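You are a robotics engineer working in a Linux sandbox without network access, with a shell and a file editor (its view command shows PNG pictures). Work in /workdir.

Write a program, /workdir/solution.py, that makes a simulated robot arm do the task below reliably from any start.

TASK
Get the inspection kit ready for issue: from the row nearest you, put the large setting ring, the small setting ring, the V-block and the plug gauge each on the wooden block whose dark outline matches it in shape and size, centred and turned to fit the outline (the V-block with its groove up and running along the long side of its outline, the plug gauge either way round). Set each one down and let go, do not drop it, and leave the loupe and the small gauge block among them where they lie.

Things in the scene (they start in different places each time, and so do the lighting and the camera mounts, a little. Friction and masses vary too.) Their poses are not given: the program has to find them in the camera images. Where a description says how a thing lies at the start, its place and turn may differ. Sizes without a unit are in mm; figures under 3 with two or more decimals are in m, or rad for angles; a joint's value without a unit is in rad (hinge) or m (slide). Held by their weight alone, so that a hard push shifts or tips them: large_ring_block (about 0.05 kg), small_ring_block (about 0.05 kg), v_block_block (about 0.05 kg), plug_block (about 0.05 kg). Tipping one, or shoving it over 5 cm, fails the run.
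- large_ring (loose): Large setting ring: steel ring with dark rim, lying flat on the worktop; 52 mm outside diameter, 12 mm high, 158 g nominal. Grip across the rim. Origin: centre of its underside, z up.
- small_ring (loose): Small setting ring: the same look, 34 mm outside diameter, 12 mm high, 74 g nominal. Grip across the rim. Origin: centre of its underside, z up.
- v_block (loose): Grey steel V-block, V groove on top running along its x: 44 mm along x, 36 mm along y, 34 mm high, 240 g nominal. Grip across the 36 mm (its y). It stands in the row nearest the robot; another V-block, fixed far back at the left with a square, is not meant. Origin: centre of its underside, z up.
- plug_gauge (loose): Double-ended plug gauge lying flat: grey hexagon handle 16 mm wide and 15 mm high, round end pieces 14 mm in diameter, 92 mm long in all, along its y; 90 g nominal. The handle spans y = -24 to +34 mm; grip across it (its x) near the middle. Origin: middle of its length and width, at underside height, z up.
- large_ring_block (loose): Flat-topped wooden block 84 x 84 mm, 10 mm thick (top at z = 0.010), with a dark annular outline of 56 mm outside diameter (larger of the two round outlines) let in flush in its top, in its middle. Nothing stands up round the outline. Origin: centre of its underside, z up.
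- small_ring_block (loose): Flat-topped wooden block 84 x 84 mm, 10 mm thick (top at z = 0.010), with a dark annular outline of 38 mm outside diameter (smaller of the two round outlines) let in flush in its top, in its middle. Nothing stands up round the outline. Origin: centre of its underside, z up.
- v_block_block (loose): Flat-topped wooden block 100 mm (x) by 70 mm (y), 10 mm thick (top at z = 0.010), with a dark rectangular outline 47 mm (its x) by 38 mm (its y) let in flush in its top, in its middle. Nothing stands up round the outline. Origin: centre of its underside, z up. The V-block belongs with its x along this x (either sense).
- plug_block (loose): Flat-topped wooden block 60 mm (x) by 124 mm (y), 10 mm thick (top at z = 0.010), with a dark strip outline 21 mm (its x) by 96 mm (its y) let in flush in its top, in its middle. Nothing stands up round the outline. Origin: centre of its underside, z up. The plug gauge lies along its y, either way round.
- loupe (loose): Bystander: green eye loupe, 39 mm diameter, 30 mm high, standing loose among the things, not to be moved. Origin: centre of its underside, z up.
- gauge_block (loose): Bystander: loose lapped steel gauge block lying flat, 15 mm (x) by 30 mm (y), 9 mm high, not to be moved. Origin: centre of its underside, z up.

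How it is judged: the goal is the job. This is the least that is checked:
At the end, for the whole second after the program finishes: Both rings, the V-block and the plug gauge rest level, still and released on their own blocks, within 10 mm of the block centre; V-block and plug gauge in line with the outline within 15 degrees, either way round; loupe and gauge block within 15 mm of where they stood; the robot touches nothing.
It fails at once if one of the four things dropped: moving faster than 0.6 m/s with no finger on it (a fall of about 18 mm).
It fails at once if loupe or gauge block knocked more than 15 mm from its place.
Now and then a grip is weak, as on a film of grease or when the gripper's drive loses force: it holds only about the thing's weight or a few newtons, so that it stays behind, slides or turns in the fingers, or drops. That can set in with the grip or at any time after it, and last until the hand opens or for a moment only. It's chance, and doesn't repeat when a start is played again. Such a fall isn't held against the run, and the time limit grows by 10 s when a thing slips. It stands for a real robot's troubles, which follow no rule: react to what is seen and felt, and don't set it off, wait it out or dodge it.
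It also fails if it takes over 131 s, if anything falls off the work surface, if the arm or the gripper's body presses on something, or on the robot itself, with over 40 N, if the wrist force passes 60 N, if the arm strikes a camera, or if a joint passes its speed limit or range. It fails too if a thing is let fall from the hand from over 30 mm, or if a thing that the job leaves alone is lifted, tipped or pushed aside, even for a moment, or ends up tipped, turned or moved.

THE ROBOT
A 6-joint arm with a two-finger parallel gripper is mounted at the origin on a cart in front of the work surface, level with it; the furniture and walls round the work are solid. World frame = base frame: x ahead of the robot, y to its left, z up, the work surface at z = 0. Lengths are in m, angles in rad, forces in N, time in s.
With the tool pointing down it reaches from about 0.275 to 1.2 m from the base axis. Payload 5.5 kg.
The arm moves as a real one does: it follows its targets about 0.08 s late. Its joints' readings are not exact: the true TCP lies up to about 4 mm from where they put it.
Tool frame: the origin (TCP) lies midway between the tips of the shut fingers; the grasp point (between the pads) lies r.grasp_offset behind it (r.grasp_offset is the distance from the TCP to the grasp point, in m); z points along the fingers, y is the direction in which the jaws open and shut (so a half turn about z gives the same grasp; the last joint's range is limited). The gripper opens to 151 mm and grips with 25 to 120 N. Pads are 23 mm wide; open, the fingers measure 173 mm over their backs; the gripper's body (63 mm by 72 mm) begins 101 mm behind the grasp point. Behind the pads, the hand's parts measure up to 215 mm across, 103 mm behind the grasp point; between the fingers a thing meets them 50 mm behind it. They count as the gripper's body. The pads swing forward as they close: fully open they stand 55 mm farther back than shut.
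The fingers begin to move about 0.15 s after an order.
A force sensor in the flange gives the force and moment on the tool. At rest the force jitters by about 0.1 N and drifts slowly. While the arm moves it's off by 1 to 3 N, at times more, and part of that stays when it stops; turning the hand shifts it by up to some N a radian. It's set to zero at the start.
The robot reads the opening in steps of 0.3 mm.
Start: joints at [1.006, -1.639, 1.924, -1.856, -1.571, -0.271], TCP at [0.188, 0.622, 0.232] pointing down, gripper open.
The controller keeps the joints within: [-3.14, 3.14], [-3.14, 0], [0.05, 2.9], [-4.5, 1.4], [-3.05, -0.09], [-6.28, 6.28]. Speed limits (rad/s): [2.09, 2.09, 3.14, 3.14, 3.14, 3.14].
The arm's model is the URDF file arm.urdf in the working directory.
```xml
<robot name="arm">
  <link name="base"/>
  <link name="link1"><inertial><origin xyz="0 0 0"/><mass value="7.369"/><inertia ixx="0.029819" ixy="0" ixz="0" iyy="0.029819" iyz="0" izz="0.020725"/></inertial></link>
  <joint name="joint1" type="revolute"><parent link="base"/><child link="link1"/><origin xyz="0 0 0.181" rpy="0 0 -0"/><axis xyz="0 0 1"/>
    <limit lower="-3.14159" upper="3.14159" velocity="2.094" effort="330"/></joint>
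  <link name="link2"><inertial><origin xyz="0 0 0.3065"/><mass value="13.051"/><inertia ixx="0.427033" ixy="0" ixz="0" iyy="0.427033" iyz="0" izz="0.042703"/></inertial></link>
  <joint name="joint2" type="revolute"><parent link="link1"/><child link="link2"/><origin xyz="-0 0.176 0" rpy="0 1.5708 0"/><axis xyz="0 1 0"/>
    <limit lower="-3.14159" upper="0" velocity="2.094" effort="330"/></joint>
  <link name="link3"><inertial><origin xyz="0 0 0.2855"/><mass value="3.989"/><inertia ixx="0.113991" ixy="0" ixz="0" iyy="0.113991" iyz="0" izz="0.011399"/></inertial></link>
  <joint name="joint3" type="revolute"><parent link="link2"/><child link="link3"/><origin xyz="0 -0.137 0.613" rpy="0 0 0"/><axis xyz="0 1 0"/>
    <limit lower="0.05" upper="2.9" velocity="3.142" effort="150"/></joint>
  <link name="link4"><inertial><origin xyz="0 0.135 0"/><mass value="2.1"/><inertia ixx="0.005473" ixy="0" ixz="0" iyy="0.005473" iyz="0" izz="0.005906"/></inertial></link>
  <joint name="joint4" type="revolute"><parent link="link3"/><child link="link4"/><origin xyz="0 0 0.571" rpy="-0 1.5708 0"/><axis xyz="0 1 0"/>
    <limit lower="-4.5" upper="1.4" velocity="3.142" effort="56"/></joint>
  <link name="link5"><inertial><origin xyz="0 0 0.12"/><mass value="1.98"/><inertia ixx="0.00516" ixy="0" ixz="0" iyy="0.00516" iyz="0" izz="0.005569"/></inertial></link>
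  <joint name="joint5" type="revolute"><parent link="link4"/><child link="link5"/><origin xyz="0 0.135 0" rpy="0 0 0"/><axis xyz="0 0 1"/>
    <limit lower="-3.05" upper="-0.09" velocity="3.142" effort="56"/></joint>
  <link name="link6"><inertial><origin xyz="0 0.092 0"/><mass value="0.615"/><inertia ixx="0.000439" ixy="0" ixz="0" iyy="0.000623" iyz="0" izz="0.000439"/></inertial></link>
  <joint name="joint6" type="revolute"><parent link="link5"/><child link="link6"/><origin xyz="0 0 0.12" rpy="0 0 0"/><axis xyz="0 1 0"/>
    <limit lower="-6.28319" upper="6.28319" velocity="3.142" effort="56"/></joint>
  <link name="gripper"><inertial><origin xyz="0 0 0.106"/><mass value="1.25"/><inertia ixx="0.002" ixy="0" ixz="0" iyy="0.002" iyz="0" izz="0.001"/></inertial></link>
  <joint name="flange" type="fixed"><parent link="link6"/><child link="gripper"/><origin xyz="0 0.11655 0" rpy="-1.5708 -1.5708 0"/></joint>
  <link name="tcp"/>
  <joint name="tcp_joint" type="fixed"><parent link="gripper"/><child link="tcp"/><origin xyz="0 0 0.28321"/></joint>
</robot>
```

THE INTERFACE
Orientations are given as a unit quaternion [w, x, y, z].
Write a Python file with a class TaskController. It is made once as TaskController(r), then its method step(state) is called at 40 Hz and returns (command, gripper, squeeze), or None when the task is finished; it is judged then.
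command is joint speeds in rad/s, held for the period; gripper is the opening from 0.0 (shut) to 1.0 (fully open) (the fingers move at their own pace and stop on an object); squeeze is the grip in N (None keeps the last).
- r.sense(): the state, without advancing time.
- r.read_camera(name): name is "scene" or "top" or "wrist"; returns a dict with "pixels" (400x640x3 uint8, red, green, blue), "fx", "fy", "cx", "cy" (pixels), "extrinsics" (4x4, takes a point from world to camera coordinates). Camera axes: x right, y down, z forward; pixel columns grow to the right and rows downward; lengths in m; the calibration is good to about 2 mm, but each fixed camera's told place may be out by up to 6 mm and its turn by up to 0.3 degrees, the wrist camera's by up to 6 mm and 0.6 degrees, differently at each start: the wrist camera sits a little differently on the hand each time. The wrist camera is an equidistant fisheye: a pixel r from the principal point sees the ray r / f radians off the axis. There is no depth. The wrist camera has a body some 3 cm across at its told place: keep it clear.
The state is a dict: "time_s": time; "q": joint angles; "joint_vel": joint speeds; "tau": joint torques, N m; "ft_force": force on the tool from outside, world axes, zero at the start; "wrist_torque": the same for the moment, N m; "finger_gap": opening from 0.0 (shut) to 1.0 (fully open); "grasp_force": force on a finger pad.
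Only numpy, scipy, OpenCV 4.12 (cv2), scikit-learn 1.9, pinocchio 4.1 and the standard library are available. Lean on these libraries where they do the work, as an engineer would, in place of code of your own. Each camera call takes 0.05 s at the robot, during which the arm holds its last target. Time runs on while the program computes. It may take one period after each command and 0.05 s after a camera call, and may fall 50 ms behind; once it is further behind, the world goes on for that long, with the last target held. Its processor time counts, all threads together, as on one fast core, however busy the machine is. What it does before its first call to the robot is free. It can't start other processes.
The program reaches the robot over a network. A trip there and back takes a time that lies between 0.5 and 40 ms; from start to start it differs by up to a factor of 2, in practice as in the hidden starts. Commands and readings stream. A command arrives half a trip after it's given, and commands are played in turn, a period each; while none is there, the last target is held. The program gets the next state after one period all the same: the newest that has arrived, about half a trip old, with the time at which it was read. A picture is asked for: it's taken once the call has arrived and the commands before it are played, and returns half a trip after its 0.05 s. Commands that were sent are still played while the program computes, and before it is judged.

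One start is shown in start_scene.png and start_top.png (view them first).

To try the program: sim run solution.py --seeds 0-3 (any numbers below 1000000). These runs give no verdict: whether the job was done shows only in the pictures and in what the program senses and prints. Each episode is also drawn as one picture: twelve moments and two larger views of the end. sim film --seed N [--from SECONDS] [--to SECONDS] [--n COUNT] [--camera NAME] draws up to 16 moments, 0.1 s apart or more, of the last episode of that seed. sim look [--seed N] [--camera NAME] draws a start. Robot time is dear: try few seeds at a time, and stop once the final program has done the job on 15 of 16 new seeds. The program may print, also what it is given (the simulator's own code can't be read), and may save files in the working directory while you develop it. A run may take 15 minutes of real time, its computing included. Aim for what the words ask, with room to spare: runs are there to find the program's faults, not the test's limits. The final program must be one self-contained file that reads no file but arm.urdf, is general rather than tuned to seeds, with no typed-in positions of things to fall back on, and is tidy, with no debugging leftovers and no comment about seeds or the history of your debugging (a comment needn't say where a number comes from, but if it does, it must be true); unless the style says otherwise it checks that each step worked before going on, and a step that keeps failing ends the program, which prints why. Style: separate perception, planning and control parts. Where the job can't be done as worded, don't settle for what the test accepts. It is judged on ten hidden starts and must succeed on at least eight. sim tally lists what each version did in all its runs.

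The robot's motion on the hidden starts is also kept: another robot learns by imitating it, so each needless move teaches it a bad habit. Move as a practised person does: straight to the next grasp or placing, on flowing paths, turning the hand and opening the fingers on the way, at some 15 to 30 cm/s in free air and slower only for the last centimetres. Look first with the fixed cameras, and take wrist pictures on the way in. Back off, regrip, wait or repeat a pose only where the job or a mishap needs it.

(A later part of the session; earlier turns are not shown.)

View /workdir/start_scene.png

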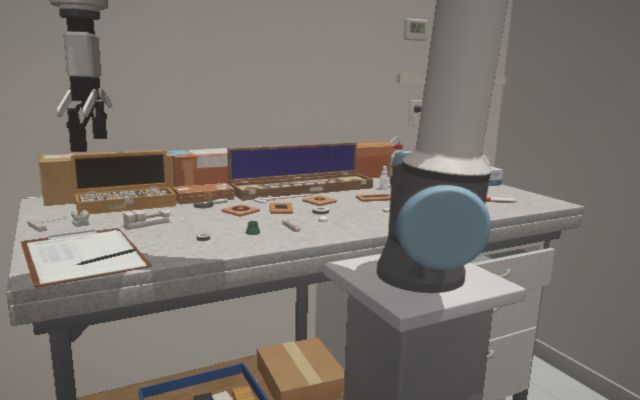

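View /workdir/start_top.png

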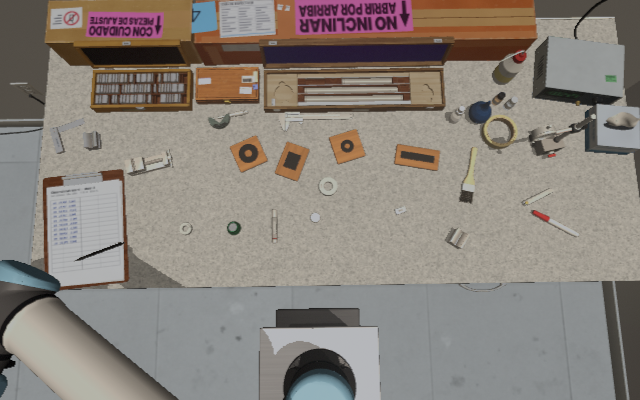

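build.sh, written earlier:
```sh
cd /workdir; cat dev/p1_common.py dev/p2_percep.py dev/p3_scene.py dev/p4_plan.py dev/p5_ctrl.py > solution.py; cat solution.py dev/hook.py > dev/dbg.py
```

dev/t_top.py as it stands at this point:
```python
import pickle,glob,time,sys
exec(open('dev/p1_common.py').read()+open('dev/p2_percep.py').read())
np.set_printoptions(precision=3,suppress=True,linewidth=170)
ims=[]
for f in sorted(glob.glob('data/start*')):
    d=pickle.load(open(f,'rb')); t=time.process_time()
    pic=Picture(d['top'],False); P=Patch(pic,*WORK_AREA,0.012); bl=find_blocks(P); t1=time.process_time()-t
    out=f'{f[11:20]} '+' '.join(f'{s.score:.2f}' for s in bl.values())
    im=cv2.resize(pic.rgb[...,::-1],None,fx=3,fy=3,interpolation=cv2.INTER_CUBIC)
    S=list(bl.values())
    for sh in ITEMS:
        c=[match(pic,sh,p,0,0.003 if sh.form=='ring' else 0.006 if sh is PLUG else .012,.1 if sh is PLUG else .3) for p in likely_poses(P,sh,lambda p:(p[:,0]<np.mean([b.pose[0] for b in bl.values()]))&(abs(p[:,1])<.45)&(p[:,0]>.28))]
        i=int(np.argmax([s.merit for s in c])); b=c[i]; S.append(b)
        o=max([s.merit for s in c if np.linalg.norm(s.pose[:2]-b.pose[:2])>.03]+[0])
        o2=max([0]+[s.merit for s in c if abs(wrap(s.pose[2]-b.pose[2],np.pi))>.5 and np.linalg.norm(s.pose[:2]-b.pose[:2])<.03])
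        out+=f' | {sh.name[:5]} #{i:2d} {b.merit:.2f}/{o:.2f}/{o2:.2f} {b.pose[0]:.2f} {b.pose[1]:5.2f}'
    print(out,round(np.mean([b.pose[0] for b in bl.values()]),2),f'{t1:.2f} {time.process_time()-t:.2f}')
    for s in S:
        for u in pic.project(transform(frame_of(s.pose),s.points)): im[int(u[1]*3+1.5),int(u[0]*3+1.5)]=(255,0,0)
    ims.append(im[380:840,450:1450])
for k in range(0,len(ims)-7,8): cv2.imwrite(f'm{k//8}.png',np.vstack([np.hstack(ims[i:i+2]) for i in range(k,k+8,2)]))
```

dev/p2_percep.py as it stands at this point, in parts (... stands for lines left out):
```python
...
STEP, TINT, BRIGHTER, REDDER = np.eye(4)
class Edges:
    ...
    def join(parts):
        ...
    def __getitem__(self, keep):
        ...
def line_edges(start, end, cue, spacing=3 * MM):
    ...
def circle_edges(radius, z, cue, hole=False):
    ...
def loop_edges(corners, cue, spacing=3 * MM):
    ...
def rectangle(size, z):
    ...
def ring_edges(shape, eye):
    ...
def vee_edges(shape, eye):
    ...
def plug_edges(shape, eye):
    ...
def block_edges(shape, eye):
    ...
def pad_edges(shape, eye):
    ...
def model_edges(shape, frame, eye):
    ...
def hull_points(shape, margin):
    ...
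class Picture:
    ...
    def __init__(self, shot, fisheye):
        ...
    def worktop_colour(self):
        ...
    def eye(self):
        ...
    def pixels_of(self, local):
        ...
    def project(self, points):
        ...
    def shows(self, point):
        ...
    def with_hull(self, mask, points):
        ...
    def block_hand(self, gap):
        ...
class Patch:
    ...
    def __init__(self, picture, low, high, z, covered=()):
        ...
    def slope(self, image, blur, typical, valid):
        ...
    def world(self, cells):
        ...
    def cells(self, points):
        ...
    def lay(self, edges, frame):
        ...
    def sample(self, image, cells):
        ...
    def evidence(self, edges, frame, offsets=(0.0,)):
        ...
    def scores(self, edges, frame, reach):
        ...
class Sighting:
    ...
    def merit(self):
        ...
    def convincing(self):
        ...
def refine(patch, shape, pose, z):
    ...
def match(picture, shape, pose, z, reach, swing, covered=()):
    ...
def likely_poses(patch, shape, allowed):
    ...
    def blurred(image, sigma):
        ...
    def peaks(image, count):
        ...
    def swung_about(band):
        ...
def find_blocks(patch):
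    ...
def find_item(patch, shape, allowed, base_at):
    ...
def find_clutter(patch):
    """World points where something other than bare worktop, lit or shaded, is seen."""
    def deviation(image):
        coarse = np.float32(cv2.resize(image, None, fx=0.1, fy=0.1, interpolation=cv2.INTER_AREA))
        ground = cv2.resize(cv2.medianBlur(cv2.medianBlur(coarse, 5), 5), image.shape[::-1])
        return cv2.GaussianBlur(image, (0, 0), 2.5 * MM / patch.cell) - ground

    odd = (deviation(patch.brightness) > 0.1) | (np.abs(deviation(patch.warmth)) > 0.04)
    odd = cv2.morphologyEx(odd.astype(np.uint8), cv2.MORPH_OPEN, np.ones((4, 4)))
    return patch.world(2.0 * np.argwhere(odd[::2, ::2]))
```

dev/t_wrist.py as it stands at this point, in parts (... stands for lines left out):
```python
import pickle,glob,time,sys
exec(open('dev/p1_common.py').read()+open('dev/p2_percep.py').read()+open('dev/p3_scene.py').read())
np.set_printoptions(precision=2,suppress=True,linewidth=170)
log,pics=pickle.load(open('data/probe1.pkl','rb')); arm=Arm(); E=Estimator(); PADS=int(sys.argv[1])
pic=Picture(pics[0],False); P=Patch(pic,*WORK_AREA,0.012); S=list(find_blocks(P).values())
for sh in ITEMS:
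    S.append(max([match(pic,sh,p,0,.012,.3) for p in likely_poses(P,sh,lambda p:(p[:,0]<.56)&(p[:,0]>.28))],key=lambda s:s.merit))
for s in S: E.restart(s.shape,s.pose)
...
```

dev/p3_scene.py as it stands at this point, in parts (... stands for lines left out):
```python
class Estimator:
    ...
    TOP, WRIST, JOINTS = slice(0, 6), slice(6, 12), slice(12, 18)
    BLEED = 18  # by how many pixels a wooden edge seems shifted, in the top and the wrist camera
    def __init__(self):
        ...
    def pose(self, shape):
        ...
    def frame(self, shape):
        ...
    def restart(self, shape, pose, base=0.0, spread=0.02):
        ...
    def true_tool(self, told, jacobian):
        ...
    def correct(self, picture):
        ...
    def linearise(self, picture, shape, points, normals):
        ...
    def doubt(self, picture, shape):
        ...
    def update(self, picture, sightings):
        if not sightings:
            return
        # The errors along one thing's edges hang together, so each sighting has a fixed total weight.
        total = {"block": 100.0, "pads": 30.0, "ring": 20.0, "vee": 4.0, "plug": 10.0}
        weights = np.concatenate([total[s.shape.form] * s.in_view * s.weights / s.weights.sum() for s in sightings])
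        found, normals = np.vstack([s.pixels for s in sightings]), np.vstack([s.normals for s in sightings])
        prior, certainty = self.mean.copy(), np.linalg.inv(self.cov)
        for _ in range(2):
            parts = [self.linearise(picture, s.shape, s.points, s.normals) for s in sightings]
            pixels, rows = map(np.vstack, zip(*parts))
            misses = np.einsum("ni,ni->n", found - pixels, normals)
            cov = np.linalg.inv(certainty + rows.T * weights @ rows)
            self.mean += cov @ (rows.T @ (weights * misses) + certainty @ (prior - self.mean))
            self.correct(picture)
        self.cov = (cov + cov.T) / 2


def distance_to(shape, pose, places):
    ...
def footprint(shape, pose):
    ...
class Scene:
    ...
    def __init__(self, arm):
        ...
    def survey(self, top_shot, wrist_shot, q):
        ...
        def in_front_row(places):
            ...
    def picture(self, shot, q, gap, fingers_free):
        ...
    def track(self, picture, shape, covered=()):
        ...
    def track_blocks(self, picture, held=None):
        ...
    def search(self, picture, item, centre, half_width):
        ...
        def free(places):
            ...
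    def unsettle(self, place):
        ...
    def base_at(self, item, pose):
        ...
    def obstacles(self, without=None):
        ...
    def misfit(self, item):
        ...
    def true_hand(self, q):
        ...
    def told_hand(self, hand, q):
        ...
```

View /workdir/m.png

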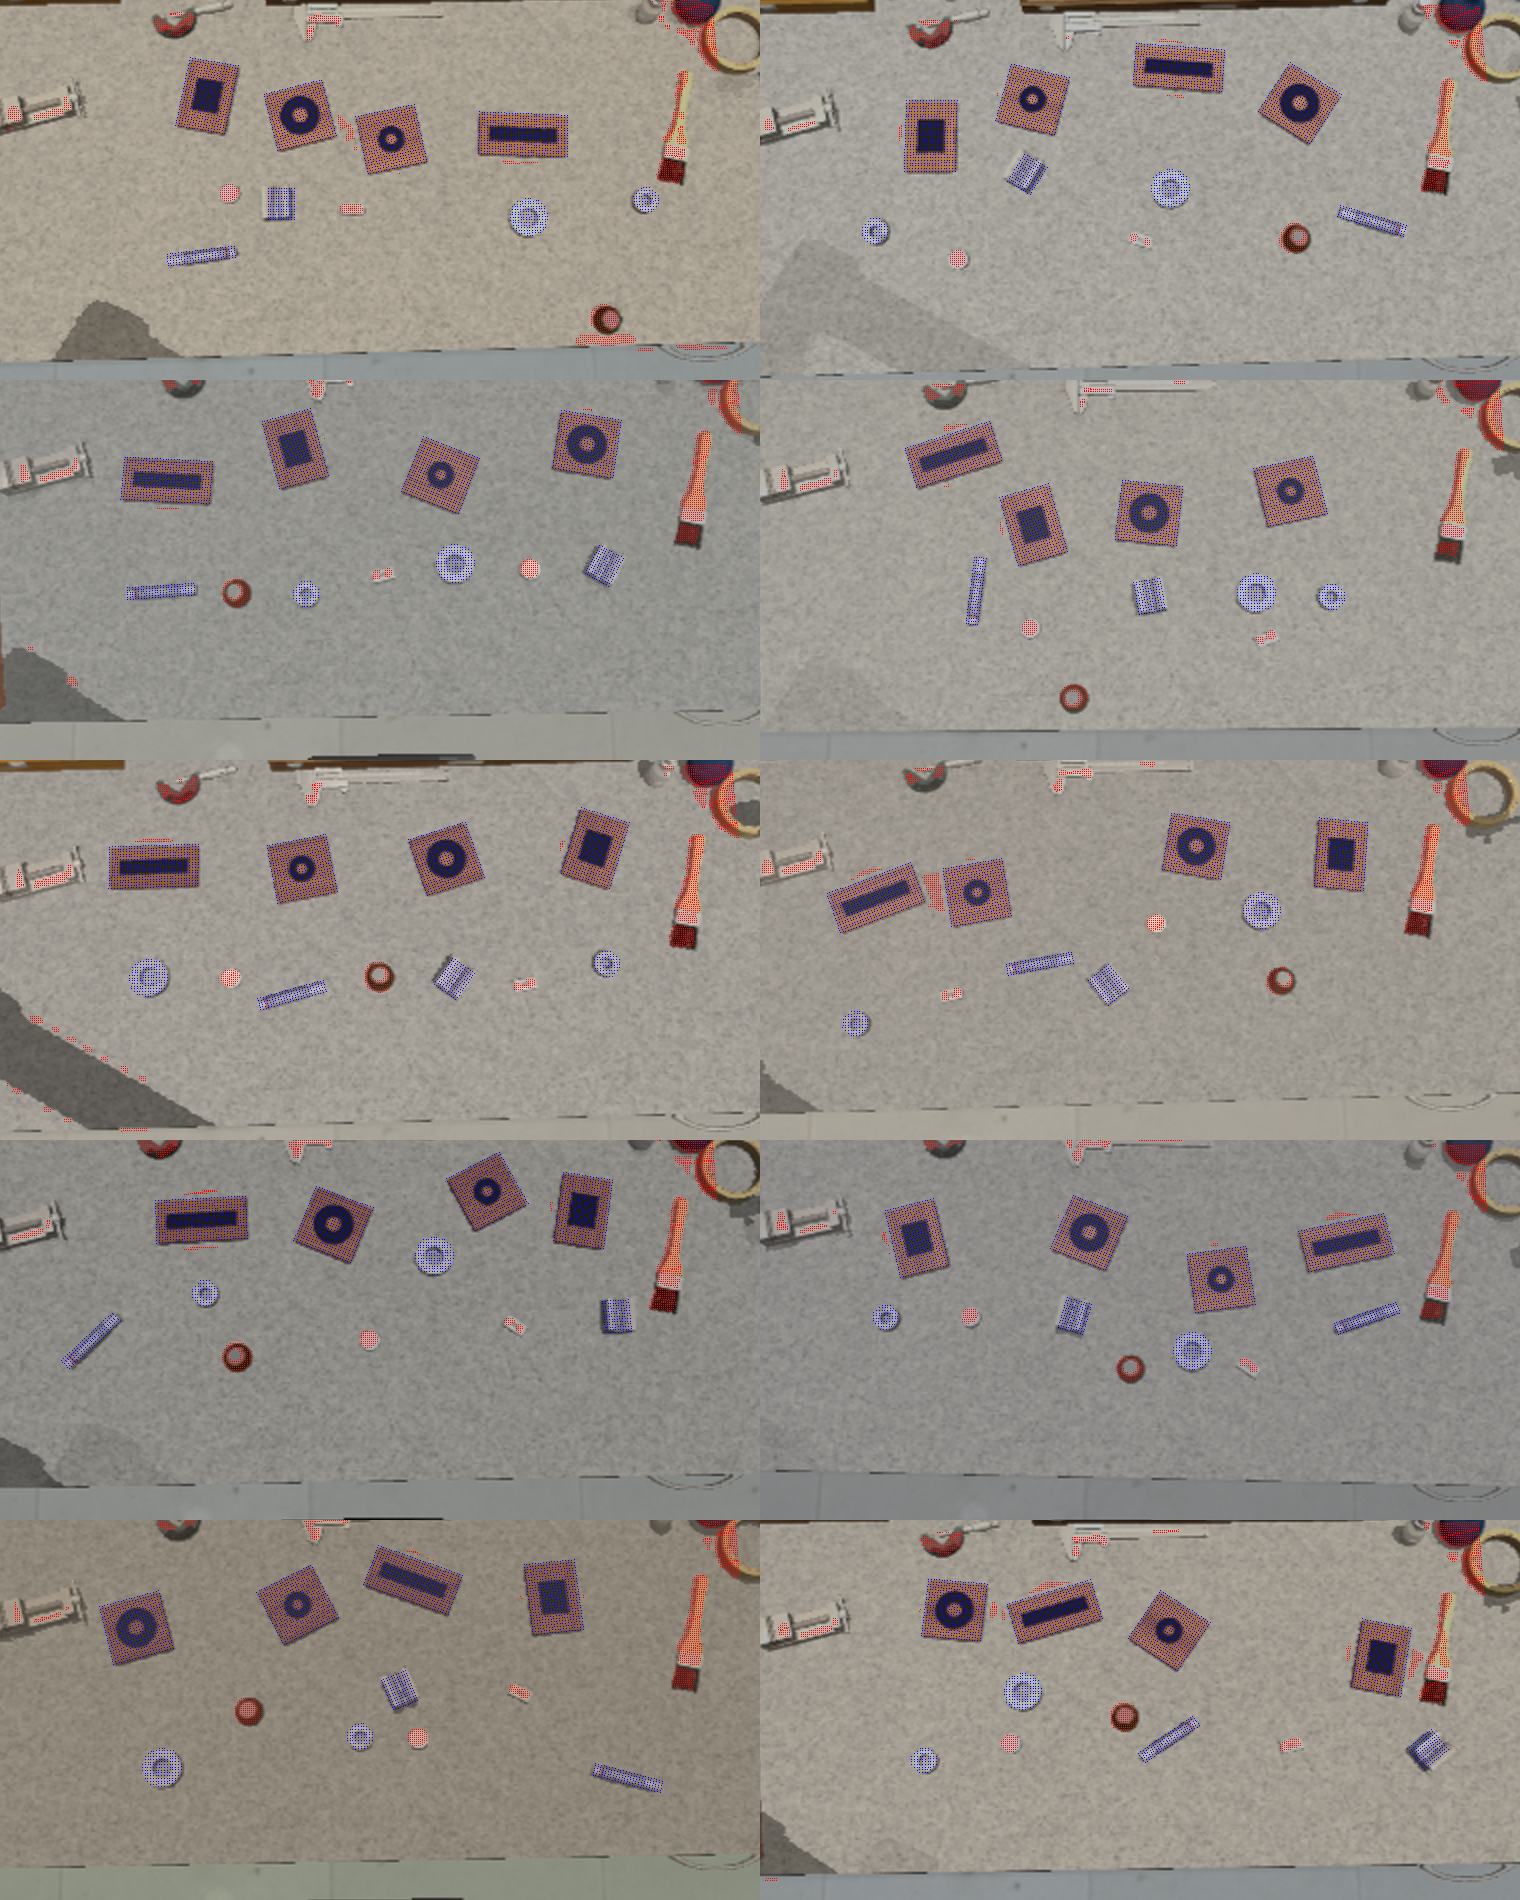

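```bash
cd /workdir; python3 - <<'E'
s=open('dev/p2_percep.py').read()
s=s.replace("        coarse = np.float32(cv2.resize(image, None,","        bare = np.where(patch.plain, image, np.median(image[::4, ::4]))\n        coarse = np.float32(cv2.resize(bare, None,").replace("> 0.1) | (np.abs","> 0.09) | (np.abs")
open('dev/p2_percep.py','w').write(s)
E
sh dev/build.sh; sim run dev/dbg.py --seeds 1
cat > dev/show.py <<'E'
import pickle,sys,glob,os,cv2,numpy as np
np.set_printoptions(precision=1,suppress=True,linewidth=170)
f=f'data/run_{sys.argv[1]}.pkl' if len(sys.argv)>1 else max(glob.glob('data/run_*'),key=os.path.getmtime)
log,pics,M,top,ob=pickle.load(open(f,'rb')); ims=[]
for k,(i,t,rgb,*_) in enumerate(pics):
    im=cv2.resize(rgb[...,::-1],None,fx=2,fy=2,interpolation=cv2.INTER_CUBIC); print(k,round(t,2))
    for m in M:
        if m[0]==i:
            print(f'     {m[1]:20s} {m[2]:.2f} {m[3]:.2f} {m[4]}',m[5]*[1e3,1e3,57],round(m[6]*1e3))
            for u in m[7]: cv2.circle(im,(int(u[0]*2+1),int(u[1]*2+1)),1,(255,0,0) if m[4] else (0,0,255),-1)
    im=im[180:620,360:820].copy(); cv2.putText(im,f'{k} {t:.1f}',(5,20),0,.7,(0,255,255),2); ims.append(im)
while len(ims)%4: ims.append(ims[0]*0)
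cv2.imwrite('m.png',np.vstack([np.hstack(ims[i:i+4]) for i in range(0,len(ims),4)]))
t=np.array([l['time_s'] for l in log]); H=np.array([l['hand'] for l in log]); F=np.array([l['ft_force'] for l in log])
v=np.linalg.norm(np.diff(H[:,:3],axis=0),axis=1)/np.maximum(np.diff(t),1e-3)
S=[('speed',np.r_[0,v],0,.4),('z',H[:,2],0,.12),('Fz',F[:,2],-10,40),('gap',np.array([l['finger_gap'] for l in log])*151,0,100),('grip',np.array([l['grasp_force'] for l in log]),0,50),('cpu',np.array([l['cpu'] for l in log]),0,.1)]
im=np.full((len(S)*170,1900,3),255,'u1')
for k,(n,y,a,b) in enumerate(S):
    cv2.polylines(im,[np.c_[t/t[-1]*1890,k*170+165-np.clip((y-a)/(b-a),0,1)*160].astype('i4')],False,(200,0,0)); cv2.putText(im,f'{n} {a}..{b}',(5,k*170+20),0,.6,(0,0,0)); cv2.line(im,(0,k*170+166),(1900,k*170+166),(0,0,0))
for s in range(int(t[-1])+1): cv2.putText(im,str(s),(int(s/t[-1]*1890),len(im)-8),0,.4,(0,0,255))
cv2.imwrite('m2.png',im)
E
python3 dev/show.py
```

View /workdir/m.png

View /workdir/m2.png

```text
seed 1: ran (3.39 s, 0.28 s of it while the program computed)
  peaks (forces smoothed over 0.04 s; joint_speed as a share of its limit): {'wrist_N': 4.46, 'joint_speed': 0.32}
  printed:
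    Traceback (most recent call last):
      File "/workdir/dev/dbg.py", line 1271, in step
        try: o=super().step(st)
               ~~~~~~~~~~~~^^^^
      File "/workdir/dev/dbg.py", line 998, in step
        self.job.throw(mishap) if mishap else next(self.job)
                                              ~~~~^^^^^^^^^^
      File "/workdir/dev/dbg.py", line 1103, in do_job
        yield from self.pick(item)
      File "/workdir/dev/dbg.py", line 1133, in pick
        yield from self.scene.track_blocks(self.look())
                                           ~~~~~~~~~^^
      File "/workdir/dev/dbg.py", line 1268, in look
        p=super().look(); s.pics.append((id(p.rgb),s.state['time_s'],p.rgb,p.blocked,p.frame.copy(),p.focal,p.centre)); return p
      File "/workdir/dev/dbg.py", line 1032, in look
        return self.scene.picture(self.robot.read_camera("wrist"), self.state["q"], self.gap, fingers_free)
               ~~~~~~~~~~~~~~~~~~^^^^^^^^^^^^^^^^^^^^^^^^^^^^^^^^^^^^^^^^^^^^^^^^^^^^^^^^^^^^^^^^^^^^^^^^^^
      File "/workdir/dev/dbg.py", line 720, in picture
        self.estimate.update(picture, [sighting] * sighting.convincing)
                                      ~~~~~~~~~~~^~~~~~~~~~~~~~~~~~~~~
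    TypeError: can't multiply sequence by non-int of type 'numpy.bool'
    log 100301105
seed 1 drawn, picture: /workdir/pics/film_39_1.png
1 run
Traceback (most recent call last):
  File "/workdir/dev/show.py", line 13, in <module>
    cv2.imwrite('m.png',np.vstack([np.hstack(ims[i:i+4]) for i in range(0,len(ims),4)]))
                        ~~~~~~~~~^^^^^^^^^^^^^^^^^^^^^^^^^^^^^^^^^^^^^^^^^^^^^^^^^^^^^^
ValueError: need at least one array to concatenate
```

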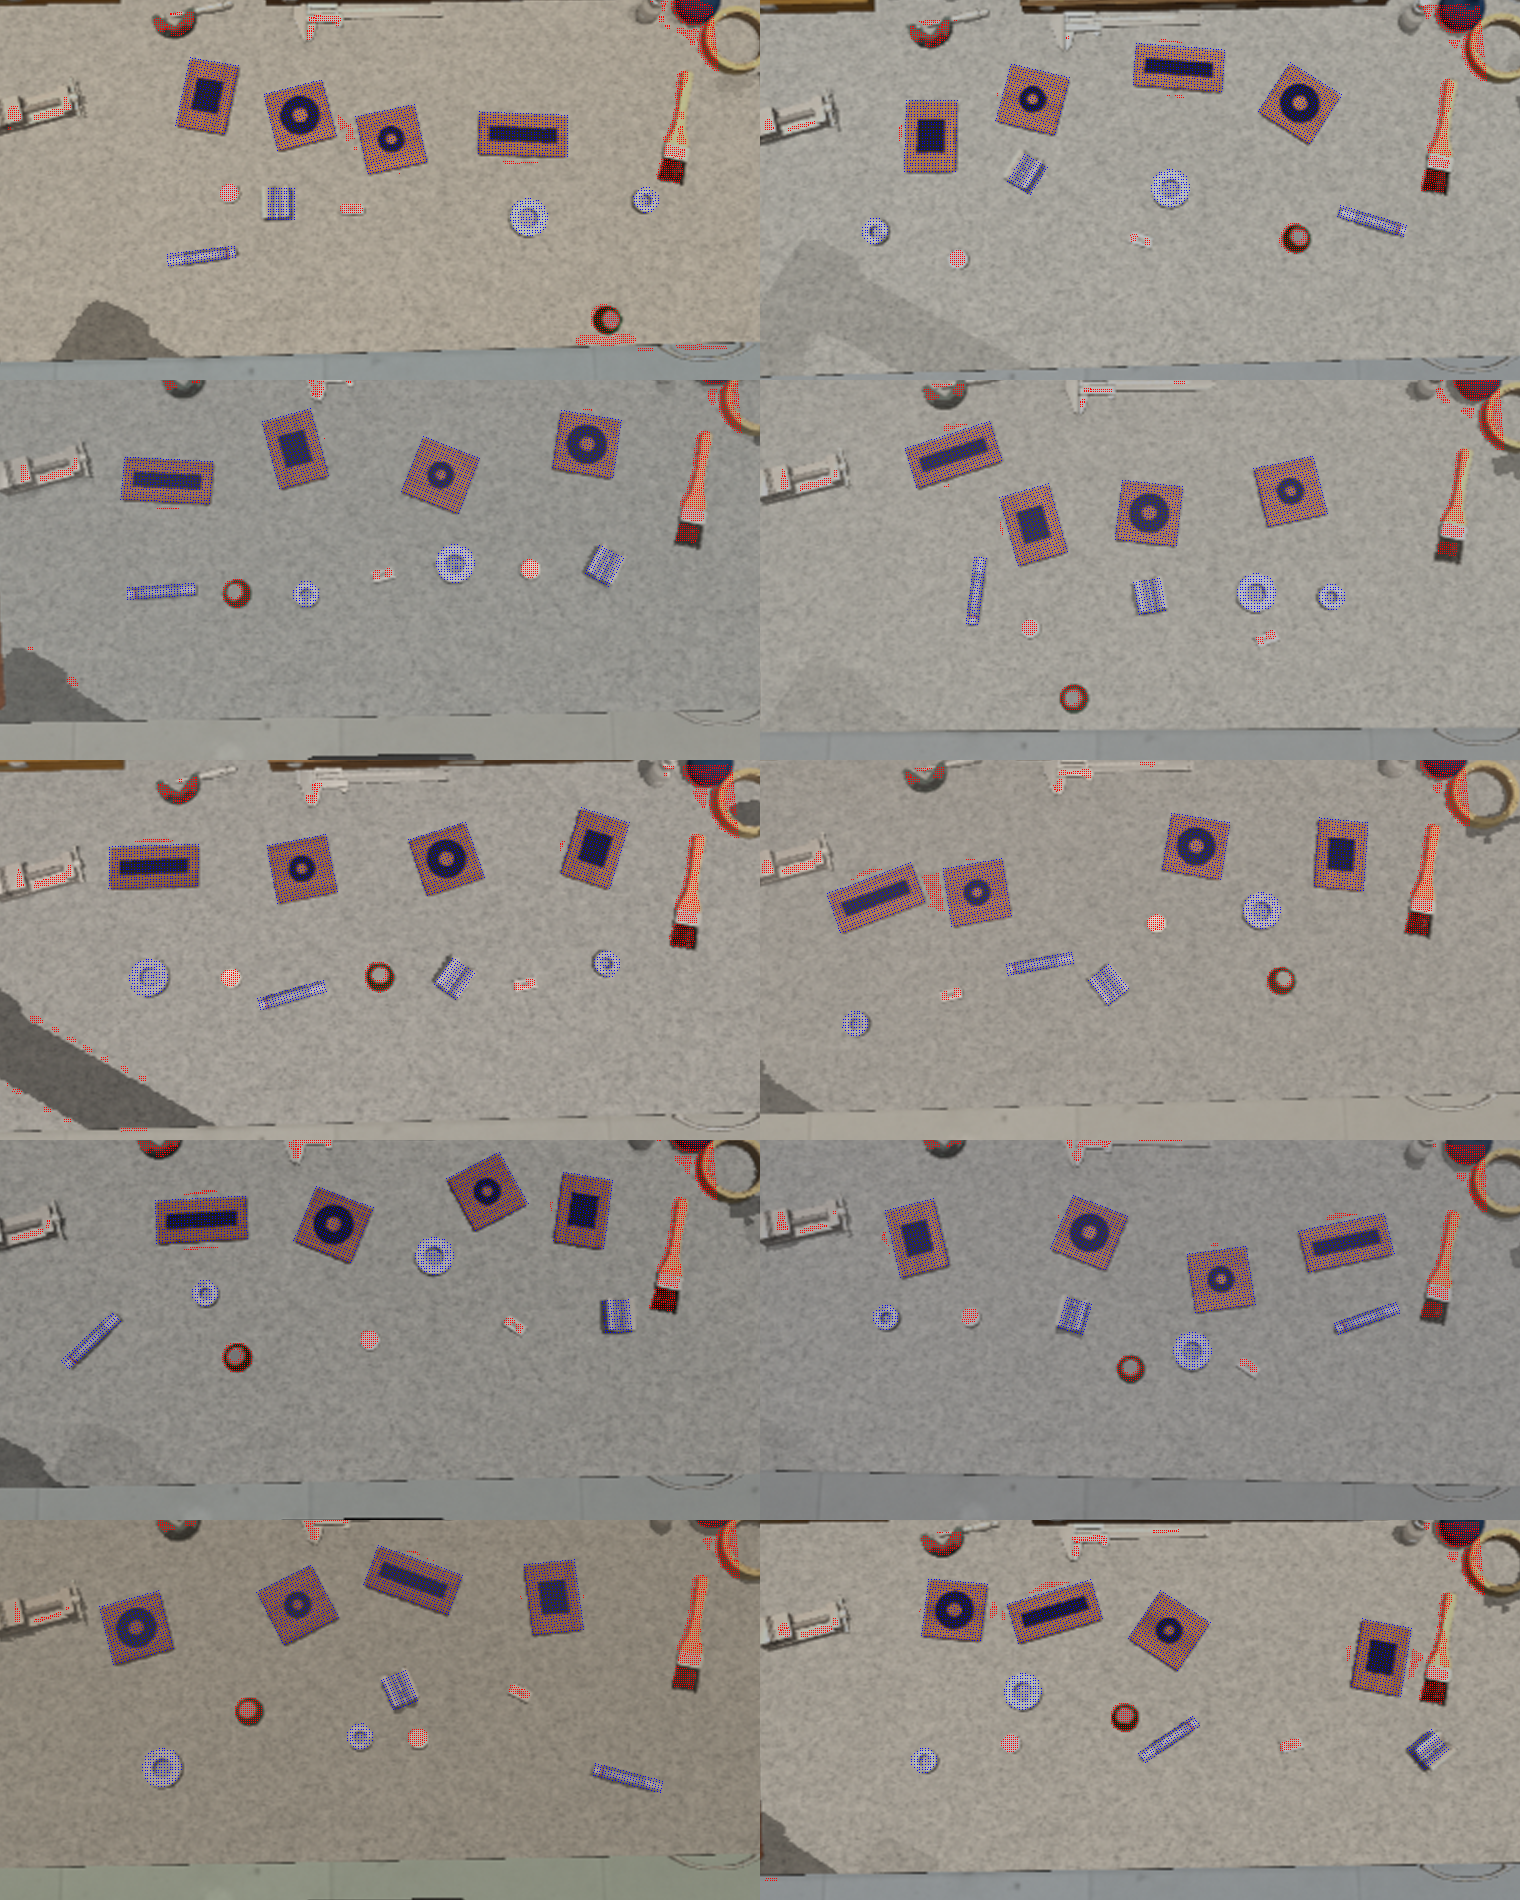

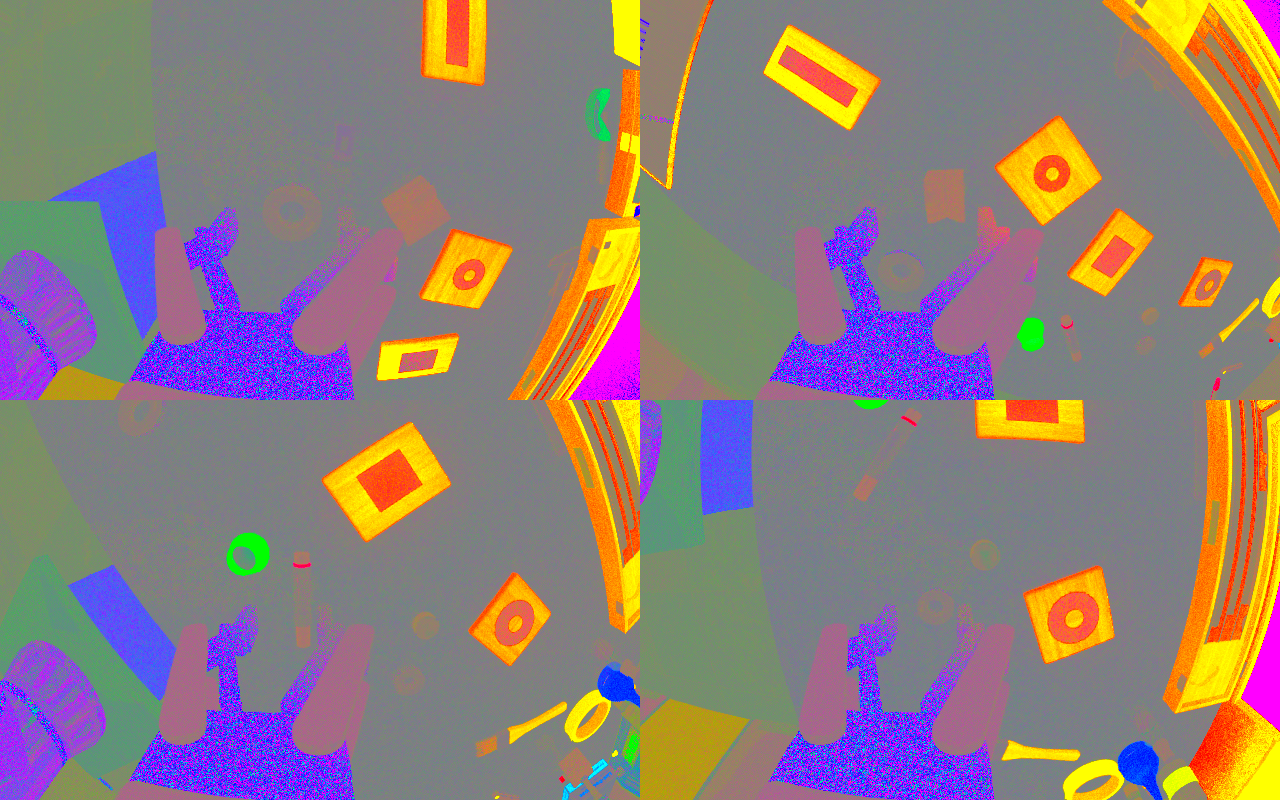

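```bash
cd /workdir; python3 - <<'E'
s=open('dev/p3_scene.py').read()
s=s.replace("            self.estimate.update(picture, [sighting] * sighting.convincing)","            if sighting.convincing:\n                self.estimate.update(picture, [sighting])")
s=s.replace("        estimate.update(picture, [sighting] * sighting.convincing)","        if sighting.convincing:\n            estimate.update(picture, [sighting])").replace("        if not sightings:\n            return\n","")
open('dev/p3_scene.py','w').write(s)
E
sh dev/build.sh; wc -l dev/p[1-5]*; sim run dev/dbg.py --seeds 1; python3 dev/show.py
```

```text
  142 dev/p1_common.py
  429 dev/p2_percep.py
  224 dev/p3_scene.py
  132 dev/p4_plan.py
  329 dev/p5_ctrl.py
 1256 total
seed 1: ran (17.32 s, 0.58 s of it while the program computed)
  peaks (forces smoothed over 0.04 s; joint_speed as a share of its limit): {'wrist_N': 10.84, 'joint_speed': 0.34}
  printed:
    3.6 s, large ring: the hand bumped into something.
    6.3 s, large ring: the hand bumped into something.
    9.0 s, large ring: the hand bumped into something.
    11.6 s, large ring: the hand bumped into something.
    14.2 s, large ring: the hand bumped into something.
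    Stopped: the large ring is not in place after 5 tries.
    log 100301105
seed 1 drawn, picture: /workdir/pics/film_40_1.png
1 run
0 2.23
     fingertips           0.81 1.00 True [-5.6 -2.  -0.5] 12
     plug gauge's block   0.86 1.00 True [  1.6 -11.6   0.3] 24
     small ring's block   0.85 1.00 True [ 1.9 -1.7 -1.9] 7
     V-block's block      0.87 1.00 True [-0. -1.  0.] 4
1 2.6
     fingertips           0.95 1.00 True [-0.3 -0.3  0.3] 12
     large ring           0.64 0.60 True [-1.8  0.6  0. ] 8
     plug gauge's block   0.85 0.57 True [-0.5  0.4 -0. ] 4
     small ring's block   0.79 1.00 True [-0.   0.2  4.3] 4
     V-block's block      0.85 1.00 True [ 0.  -0.1  0.2] 4
2 4.85
     fingertips           0.97 1.00 True [-0.1 -0.1 -0.1] 12
     large ring           0.39 1.00 True [-0.2 -1.   0. ] 6
     large ring           0.15 1.00 False [-0.3 -1.   0. ] 6
     large ring           0.13 0.83 False [-2.8 -0.6  0. ] 6
     large ring           0.39 1.00 True [0. 0. 0.] 13
     small ring's block   0.81 1.00 True [-0.   0.1  1.8] 4
     V-block's block      0.86 1.00 True [-0.1 -0.1 -0.1] 4
3 5.28
     fingertips           0.97 1.00 True [-0.1 -0.1  0.1] 12
     large ring           0.38 1.00 True [-0.2 -0.1  0. ] 8
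     small ring's block   0.82 1.00 True [-0.1  0.2 -3.2] 4
     V-block's block      0.86 1.00 True [-0.1  0.1  0.2] 4
4 7.53
     fingertips           0.97 1.00 True [-0.1 -0.1 -0.1] 12
     large ring           0.38 1.00 True [-0.1 -0.7  0. ] 6
     large ring           0.15 1.00 False [ 0.2 -0.6  0. ] 6
     large ring           0.10 1.00 False [-2.9  0.3  0. ] 6
     large ring           0.38 1.00 True [-0.  0.  0.] 13
     small ring's block   0.82 1.00 True [ 0.  -0.   1.6] 4
     V-block's block      0.86 1.00 True [ 0.  -0.1 -0.1] 4
5 7.88
     fingertips           0.97 1.00 True [-0.1 -0.1  0. ] 12
     large ring           0.37 1.00 True [-0.2 -0.1  0. ] 8
     small ring's block   0.83 1.00 True [-0.2  0.2 -2.9] 4
     V-block's block      0.87 1.00 True [-0.1  0.1  0.2] 4
6 10.16
     fingertips           0.97 1.00 True [-0.1 -0.1 -0.2] 12
     large ring           0.38 1.00 True [-0.1 -0.8  0. ] 6
     large ring           0.15 1.00 False [-0.7  0.1  0. ] 6
     large ring           0.10 1.00 False [-1.4 -0.3  0. ] 6
     large ring           0.38 1.00 True [-0.  0.  0.] 13
     small ring's block   0.84 1.00 True [-0.1 -0.   1.6] 4
     V-block's block      0.87 1.00 True [ 0.  -0.1 -0. ] 4
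7 10.51
     fingertips           0.97 1.00 True [-0.1 -0.1  0. ] 12
     large ring           0.38 1.00 True [-0.1 -0.   0. ] 8
     small ring's block   0.83 1.00 True [-0.1  0.1  1.5] 4
     V-block's block      0.87 1.00 True [-0.1  0.2 -0. ] 4
8 12.78
     fingertips           0.97 1.00 True [-0.1 -0.1 -0.2] 12
     large ring           0.37 1.00 True [-0.1 -0.8  0. ] 6
     large ring           0.15 1.00 False [-0.9 -0.8  0. ] 6
     large ring           0.09 1.00 False [-1.  -0.5  0. ] 6
     large ring           0.38 1.00 True [-0.  0.  0.] 13
     small ring's block   0.84 1.00 True [-0.1  0.1  1.2] 4
     V-block's block      0.87 1.00 True [-0.  -0.  -0.2] 4
9 13.13
     fingertips           0.97 1.00 True [-0.1 -0.1 -0. ] 12
     large ring           0.37 1.00 True [-0.2  0.1  0. ] 8
     small ring's block   0.84 1.00 True [-0.2  0.2  1.1] 4
     V-block's block      0.87 1.00 True [-0.1  0.1 -0.1] 4
10 15.42
     fingertips           0.97 1.00 True [-0.1 -0.1 -0.2] 12
     large ring           0.37 1.00 True [-1.1 -0.7  0. ] 6
     large ring           0.14 1.00 False [-0.2  0.1  0. ] 6
     large ring           0.12 1.00 False [-1.2 -0.4  0. ] 6
     large ring           0.37 1.00 True [-0.  0.  0.] 13
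     small ring's block   0.84 1.00 True [-0.2  0.1  0.9] 4
     V-block's block      0.87 1.00 True [-0.1  0.  -0.3] 4
```

View /workdir/m.png

```bash
cd /workdir; python3 - <<'E'
import pickle,numpy as np
np.set_printoptions(precision=1,suppress=True,linewidth=170)
log=pickle.load(open('data/run_100301105.pkl','rb'))[0]
for l in log:
    if 2.5<l['time_s']<4.1: print(f"{l['time_s']:.3f}",l['pose'][:3]*1e3,l['hand'][:3]*1e3,l['ft_force'],round(l['finger_gap']*151,1),round(l['opening']*1e3),round(l['grasp_force'],1),round(l['cpu'],3))
E
```

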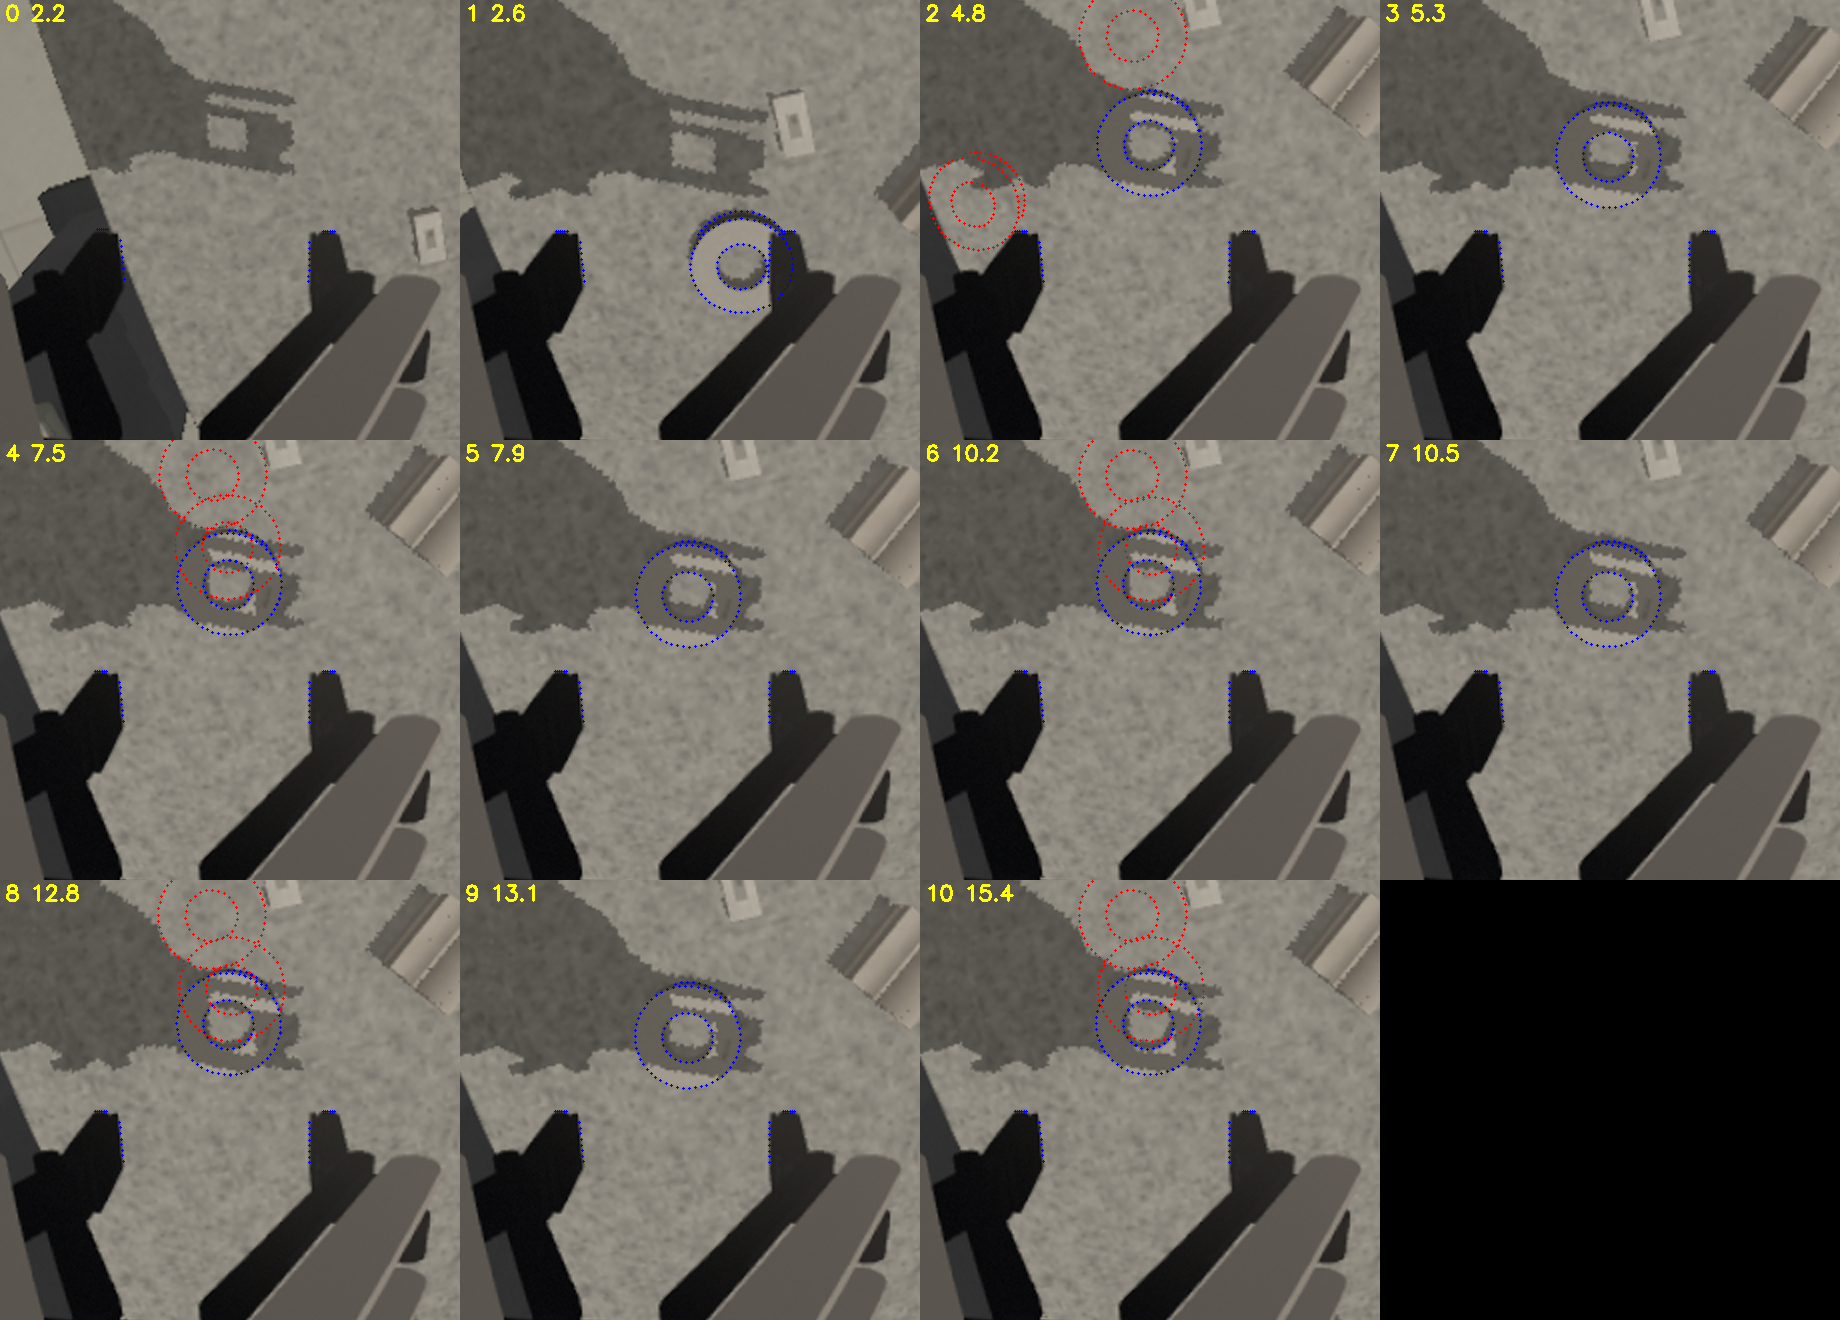

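```text
2.525 [378.3 194.7  75.6] [367.3 221.5  84.4] [-0.6  2.1  1.4] 72.0 72 0.0 0.001
2.550 [380.9 188.2  73.5] [370.2 214.8  82.1] [ 0.   1.3 -0.9] 72.0 72 0.0 0.0
2.575 [383.3 182.2  71.5] [373.  208.   79.8] [ 0.3  2.  -0.6] 72.0 72 0.0 0.0
2.600 [385.4 176.8  69.4] [375.7 201.3  77.6] [-0.4  0.9  0.2] 72.0 72 0.0 0.038
2.675 [387.3 172.1  67. ] [381.7 185.9  72.6] [ 1.2 -1.3 -0.3] 72.0 72 0.0 0.009
2.700 [388.8 168.2  64.3] [382.9 183.   71.6] [-1.   1.8  1.8] 72.0 72 0.0 0.01
2.725 [390.  165.2  61.1] [384.4 179.6  70.3] [-0.4  0.3  1.6] 72.0 72 0.0 0.01
2.750 [390.8 162.9  57.4] [386.  175.8  68.6] [ 0.3 -0.1  2.8] 72.0 72 0.0 0.0
2.775 [391.3 161.4  53.3] [387.5 172.1  66.4] [-0.3 -0.6  2.8] 72.0 72 0.0 0.0
2.800 [391.4 160.4  48.8] [389.  168.7  63.7] [ 0.5 -1.3  2.7] 72.0 72 0.0 0.0
2.825 [391.4 159.9  44.1] [390.1 165.9  60.5] [ 1.  -1.6  2.3] 72.0 72 0.0 0.0
2.850 [391.1 159.7  39.3] [391.  163.7  56.9] [ 1.7 -1.6  1.9] 72.0 72 0.0 0.0
2.875 [390.9 159.6  34.6] [391.5 162.1  52.9] [ 0.8 -0.3  1.1] 72.0 72 0.0 0.0
2.900 [390.6 159.5  30.1] [391.7 161.   48.5] [ 0.1 -0.4  0.9] 72.0 72 0.0 0.0
2.925 [390.3 159.5  25.8] [391.7 160.3  43.9] [-0.1 -0.7  1.1] 72.0 72 0.0 0.001
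2.950 [390.2 159.5  22. ] [391.5 159.9  39.3] [-0.9 -0.8  0.5] 72.0 72 0.0 0.0
2.975 [390.1 159.5  18.7] [391.1 159.6  34.6] [-1.1 -0.  -0.6] 72.0 72 0.0 0.0
3.000 [390.1 159.5  15.9] [390.8 159.5  30.2] [-1.1 -0.3 -0.6] 72.0 72 0.0 0.0
3.025 [390.1 159.5  13.6] [390.4 159.5  26.1] [ 0.5 -0.7 -0.4] 72.0 72 0.0 0.0
3.050 [390.1 159.5  11.6] [390.2 159.5  22.3] [-0.1 -0.8 -1.7] 72.0 72 0.0 0.0
3.075 [390.1 159.5   9.9] [390.  159.5  19. ] [-0.5 -0.2 -1.4] 72.0 72 0.0 0.0
3.100 [390.1 159.5   8.3] [389.8 159.5  16.2] [-0.5  0.2 -1.1] 72.0 72 0.0 0.0
3.125 [390.1 159.5   6.8] [389.8 159.5  13.8] [ 0.1 -0.  -0.2] 72.0 72 0.0 0.0
3.150 [390.1 159.5   5.3] [389.8 159.5  11.7] [0.5 0.6 0.1] 72.0 72 0.0 0.001
3.175 [390.1 159.5   3.8] [389.8 159.5   9.9] [ 0.4 -0.1 -0.2] 72.0 72 0.0 0.0
3.200 [390.1 159.5   2.4] [389.9 159.5   8.2] [ 0.9  0.4 -0.4] 72.0 72 0.0 0.0
3.225 [390.1 159.5   1.2] [389.9 159.5   6.6] [ 1.   0.4 -0.3] 72.0 72 0.0 0.0
3.250 [390.1 159.5   0.2] [390.  159.5   5.1] [ 0.9  0.9 -0.7] 72.0 72 0.0 0.0
3.275 [390.1 159.5  -0.6] [390.  159.5   3.7] [ 0.6  0.4 -0.4] 72.0 72 0.0 0.0
3.300 [390.1 159.5  -1.1] [390.  159.5   2.4] [-0.4 -0.  -0.2] 72.0 72 0.0 0.0
3.325 [390.1 159.5  -1.4] [390.  159.5   1.3] [-0.3  0.5 -0.2] 72.0 72 0.0 0.0
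3.350 [390.1 159.5  -1.6] [389.9 159.5   0.3] [-0.7 -0.4 -0.2] 72.0 42 0.0 0.0
3.375 [390.1 159.5  -1.7] [389.9 159.5  -0.4] [-0.4  0.5 -0.4] 72.0 42 0.0 0.0
3.400 [390.1 159.5  -1.7] [389.9 159.5  -1. ] [-0.   0.2  0.4] 72.0 42 0.0 0.0
3.425 [390.1 159.5  -1.7] [389.9 159.5  -1.3] [0.2 0.8 0.1] 72.0 42 0.0 0.0
3.450 [390.1 159.5  -1.7] [389.9 159.5  -1.5] [-0.3  0.8  0.3] 72.0 42 0.0 0.0
3.475 [390.1 159.5  -1.7] [390.  159.5  -1.6] [0.4 0.3 0.3] 72.0 42 0.0 0.0
3.500 [390.1 159.5  -1.7] [390.  159.5  -1.7] [0.1 0.7 0.2] 72.0 42 0.0 0.0
3.525 [390.1 159.5  -1.7] [390.  159.5  -1.7] [0.2 0.3 0.5] 69.6 42 0.0 0.0
3.550 [390.1 159.5  -1.7] [390.  159.5  -1.7] [0.5 0.8 0.3] 65.6 42 0.0 0.0
3.575 [390.1 159.5  -1.7] [390.1 159.5  -1.7] [0.5 0.3 0.3] 61.6 42 0.0 0.0
3.600 [390.1 159.5  -1.7] [390.1 159.5  -1.7] [ 0.2  0.6 -0.1] 57.6 42 0.0 0.0
3.625 [390.1 159.5  -1.7] [390.1 159.5  -1.7] [0.3 0.5 0.3] 53.6 42 0.0 0.0
3.650 [390.1 159.5  -1.7] [390.1 159.5  -1.7] [-9.2 -0.1 29.5] 50.3 66 26.4 0.0
3.675 [390.1 159.5  -1.7] [390.6 159.5  -1.3] [-0.5  0.3  7.4] 49.9 66 30.0 0.0
3.700 [390.1 159.5  -1.7] [390.6 159.5  -1.3] [-0.8  0.4  6.7] 49.6 66 30.2 0.0
3.725 [390.1 159.5  -1.7] [390.6 159.5  -1.3] [-0.5  0.6  6.9] 49.6 66 30.2 0.001
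3.750 [390.1 159.5  -1.7] [390.6 159.5  -1.3] [-0.4  0.6  6.9] 49.6 66 30.2 0.0
3.775 [390.1 159.5  -1.7] [390.6 159.5  -1.3] [-0.7  0.5  7.2] 49.6 66 30.2 0.0
3.800 [390.1 159.5  -1.7] [390.6 159.5  -1.3] [-0.5  0.6  6.9] 49.6 66 30.2 0.0
3.825 [390.1 159.5  -1.7] [390.5 159.5  -1.4] [-0.1  0.4 -0.6] 52.4 66 0.0 0.0
3.850 [390.1 159.5  -1.7] [390.3 159.5  -1.5] [ 0.1  0.8 -0.1] 56.1 66 0.0 0.0
3.875 [390.1 159.5  -1.7] [390.2 159.5  -1.6] [-0.1  1.   0.1] 60.1 66 0.0 0.0
3.900 [390.1 159.5  -1.7] [390.1 159.5  -1.7] [-0.4  0.6  0.4] 64.0 66 0.0 0.002
3.925 [390.1 159.5  -1.5] [390.1 159.5  -1.7] [0.1 0.2 0.5] 65.9 66 0.0 0.001
3.950 [390.1 159.5  -1. ] [390.1 159.5  -1.7] [0.1 0.3 0.2] 66.2 66 0.0 0.0
3.975 [390.1 159.5  -0. ] [390.1 159.5  -1.6] [-0.1  0.6 -0. ] 66.2 66 0.0 0.0
4.000 [390.1 159.5   1.6] [390.  159.5  -1.5] [-0.1  0.8 -0.5] 66.2 66 0.0 0.0
4.025 [390.1 159.5   3.8] [389.9 159.5  -1.2] [-0.9  0.3 -0.9] 66.2 66 0.0 0.0
4.050 [390.1 159.5   6.7] [389.9 159.5  -0.5] [-0.1  1.  -1.3] 66.2 66 0.0 0.0
4.075 [390.1 159.5  10.3] [389.8 159.5   0.6] [-0.   0.9 -2.3] 66.2 66 0.0 0.0
```

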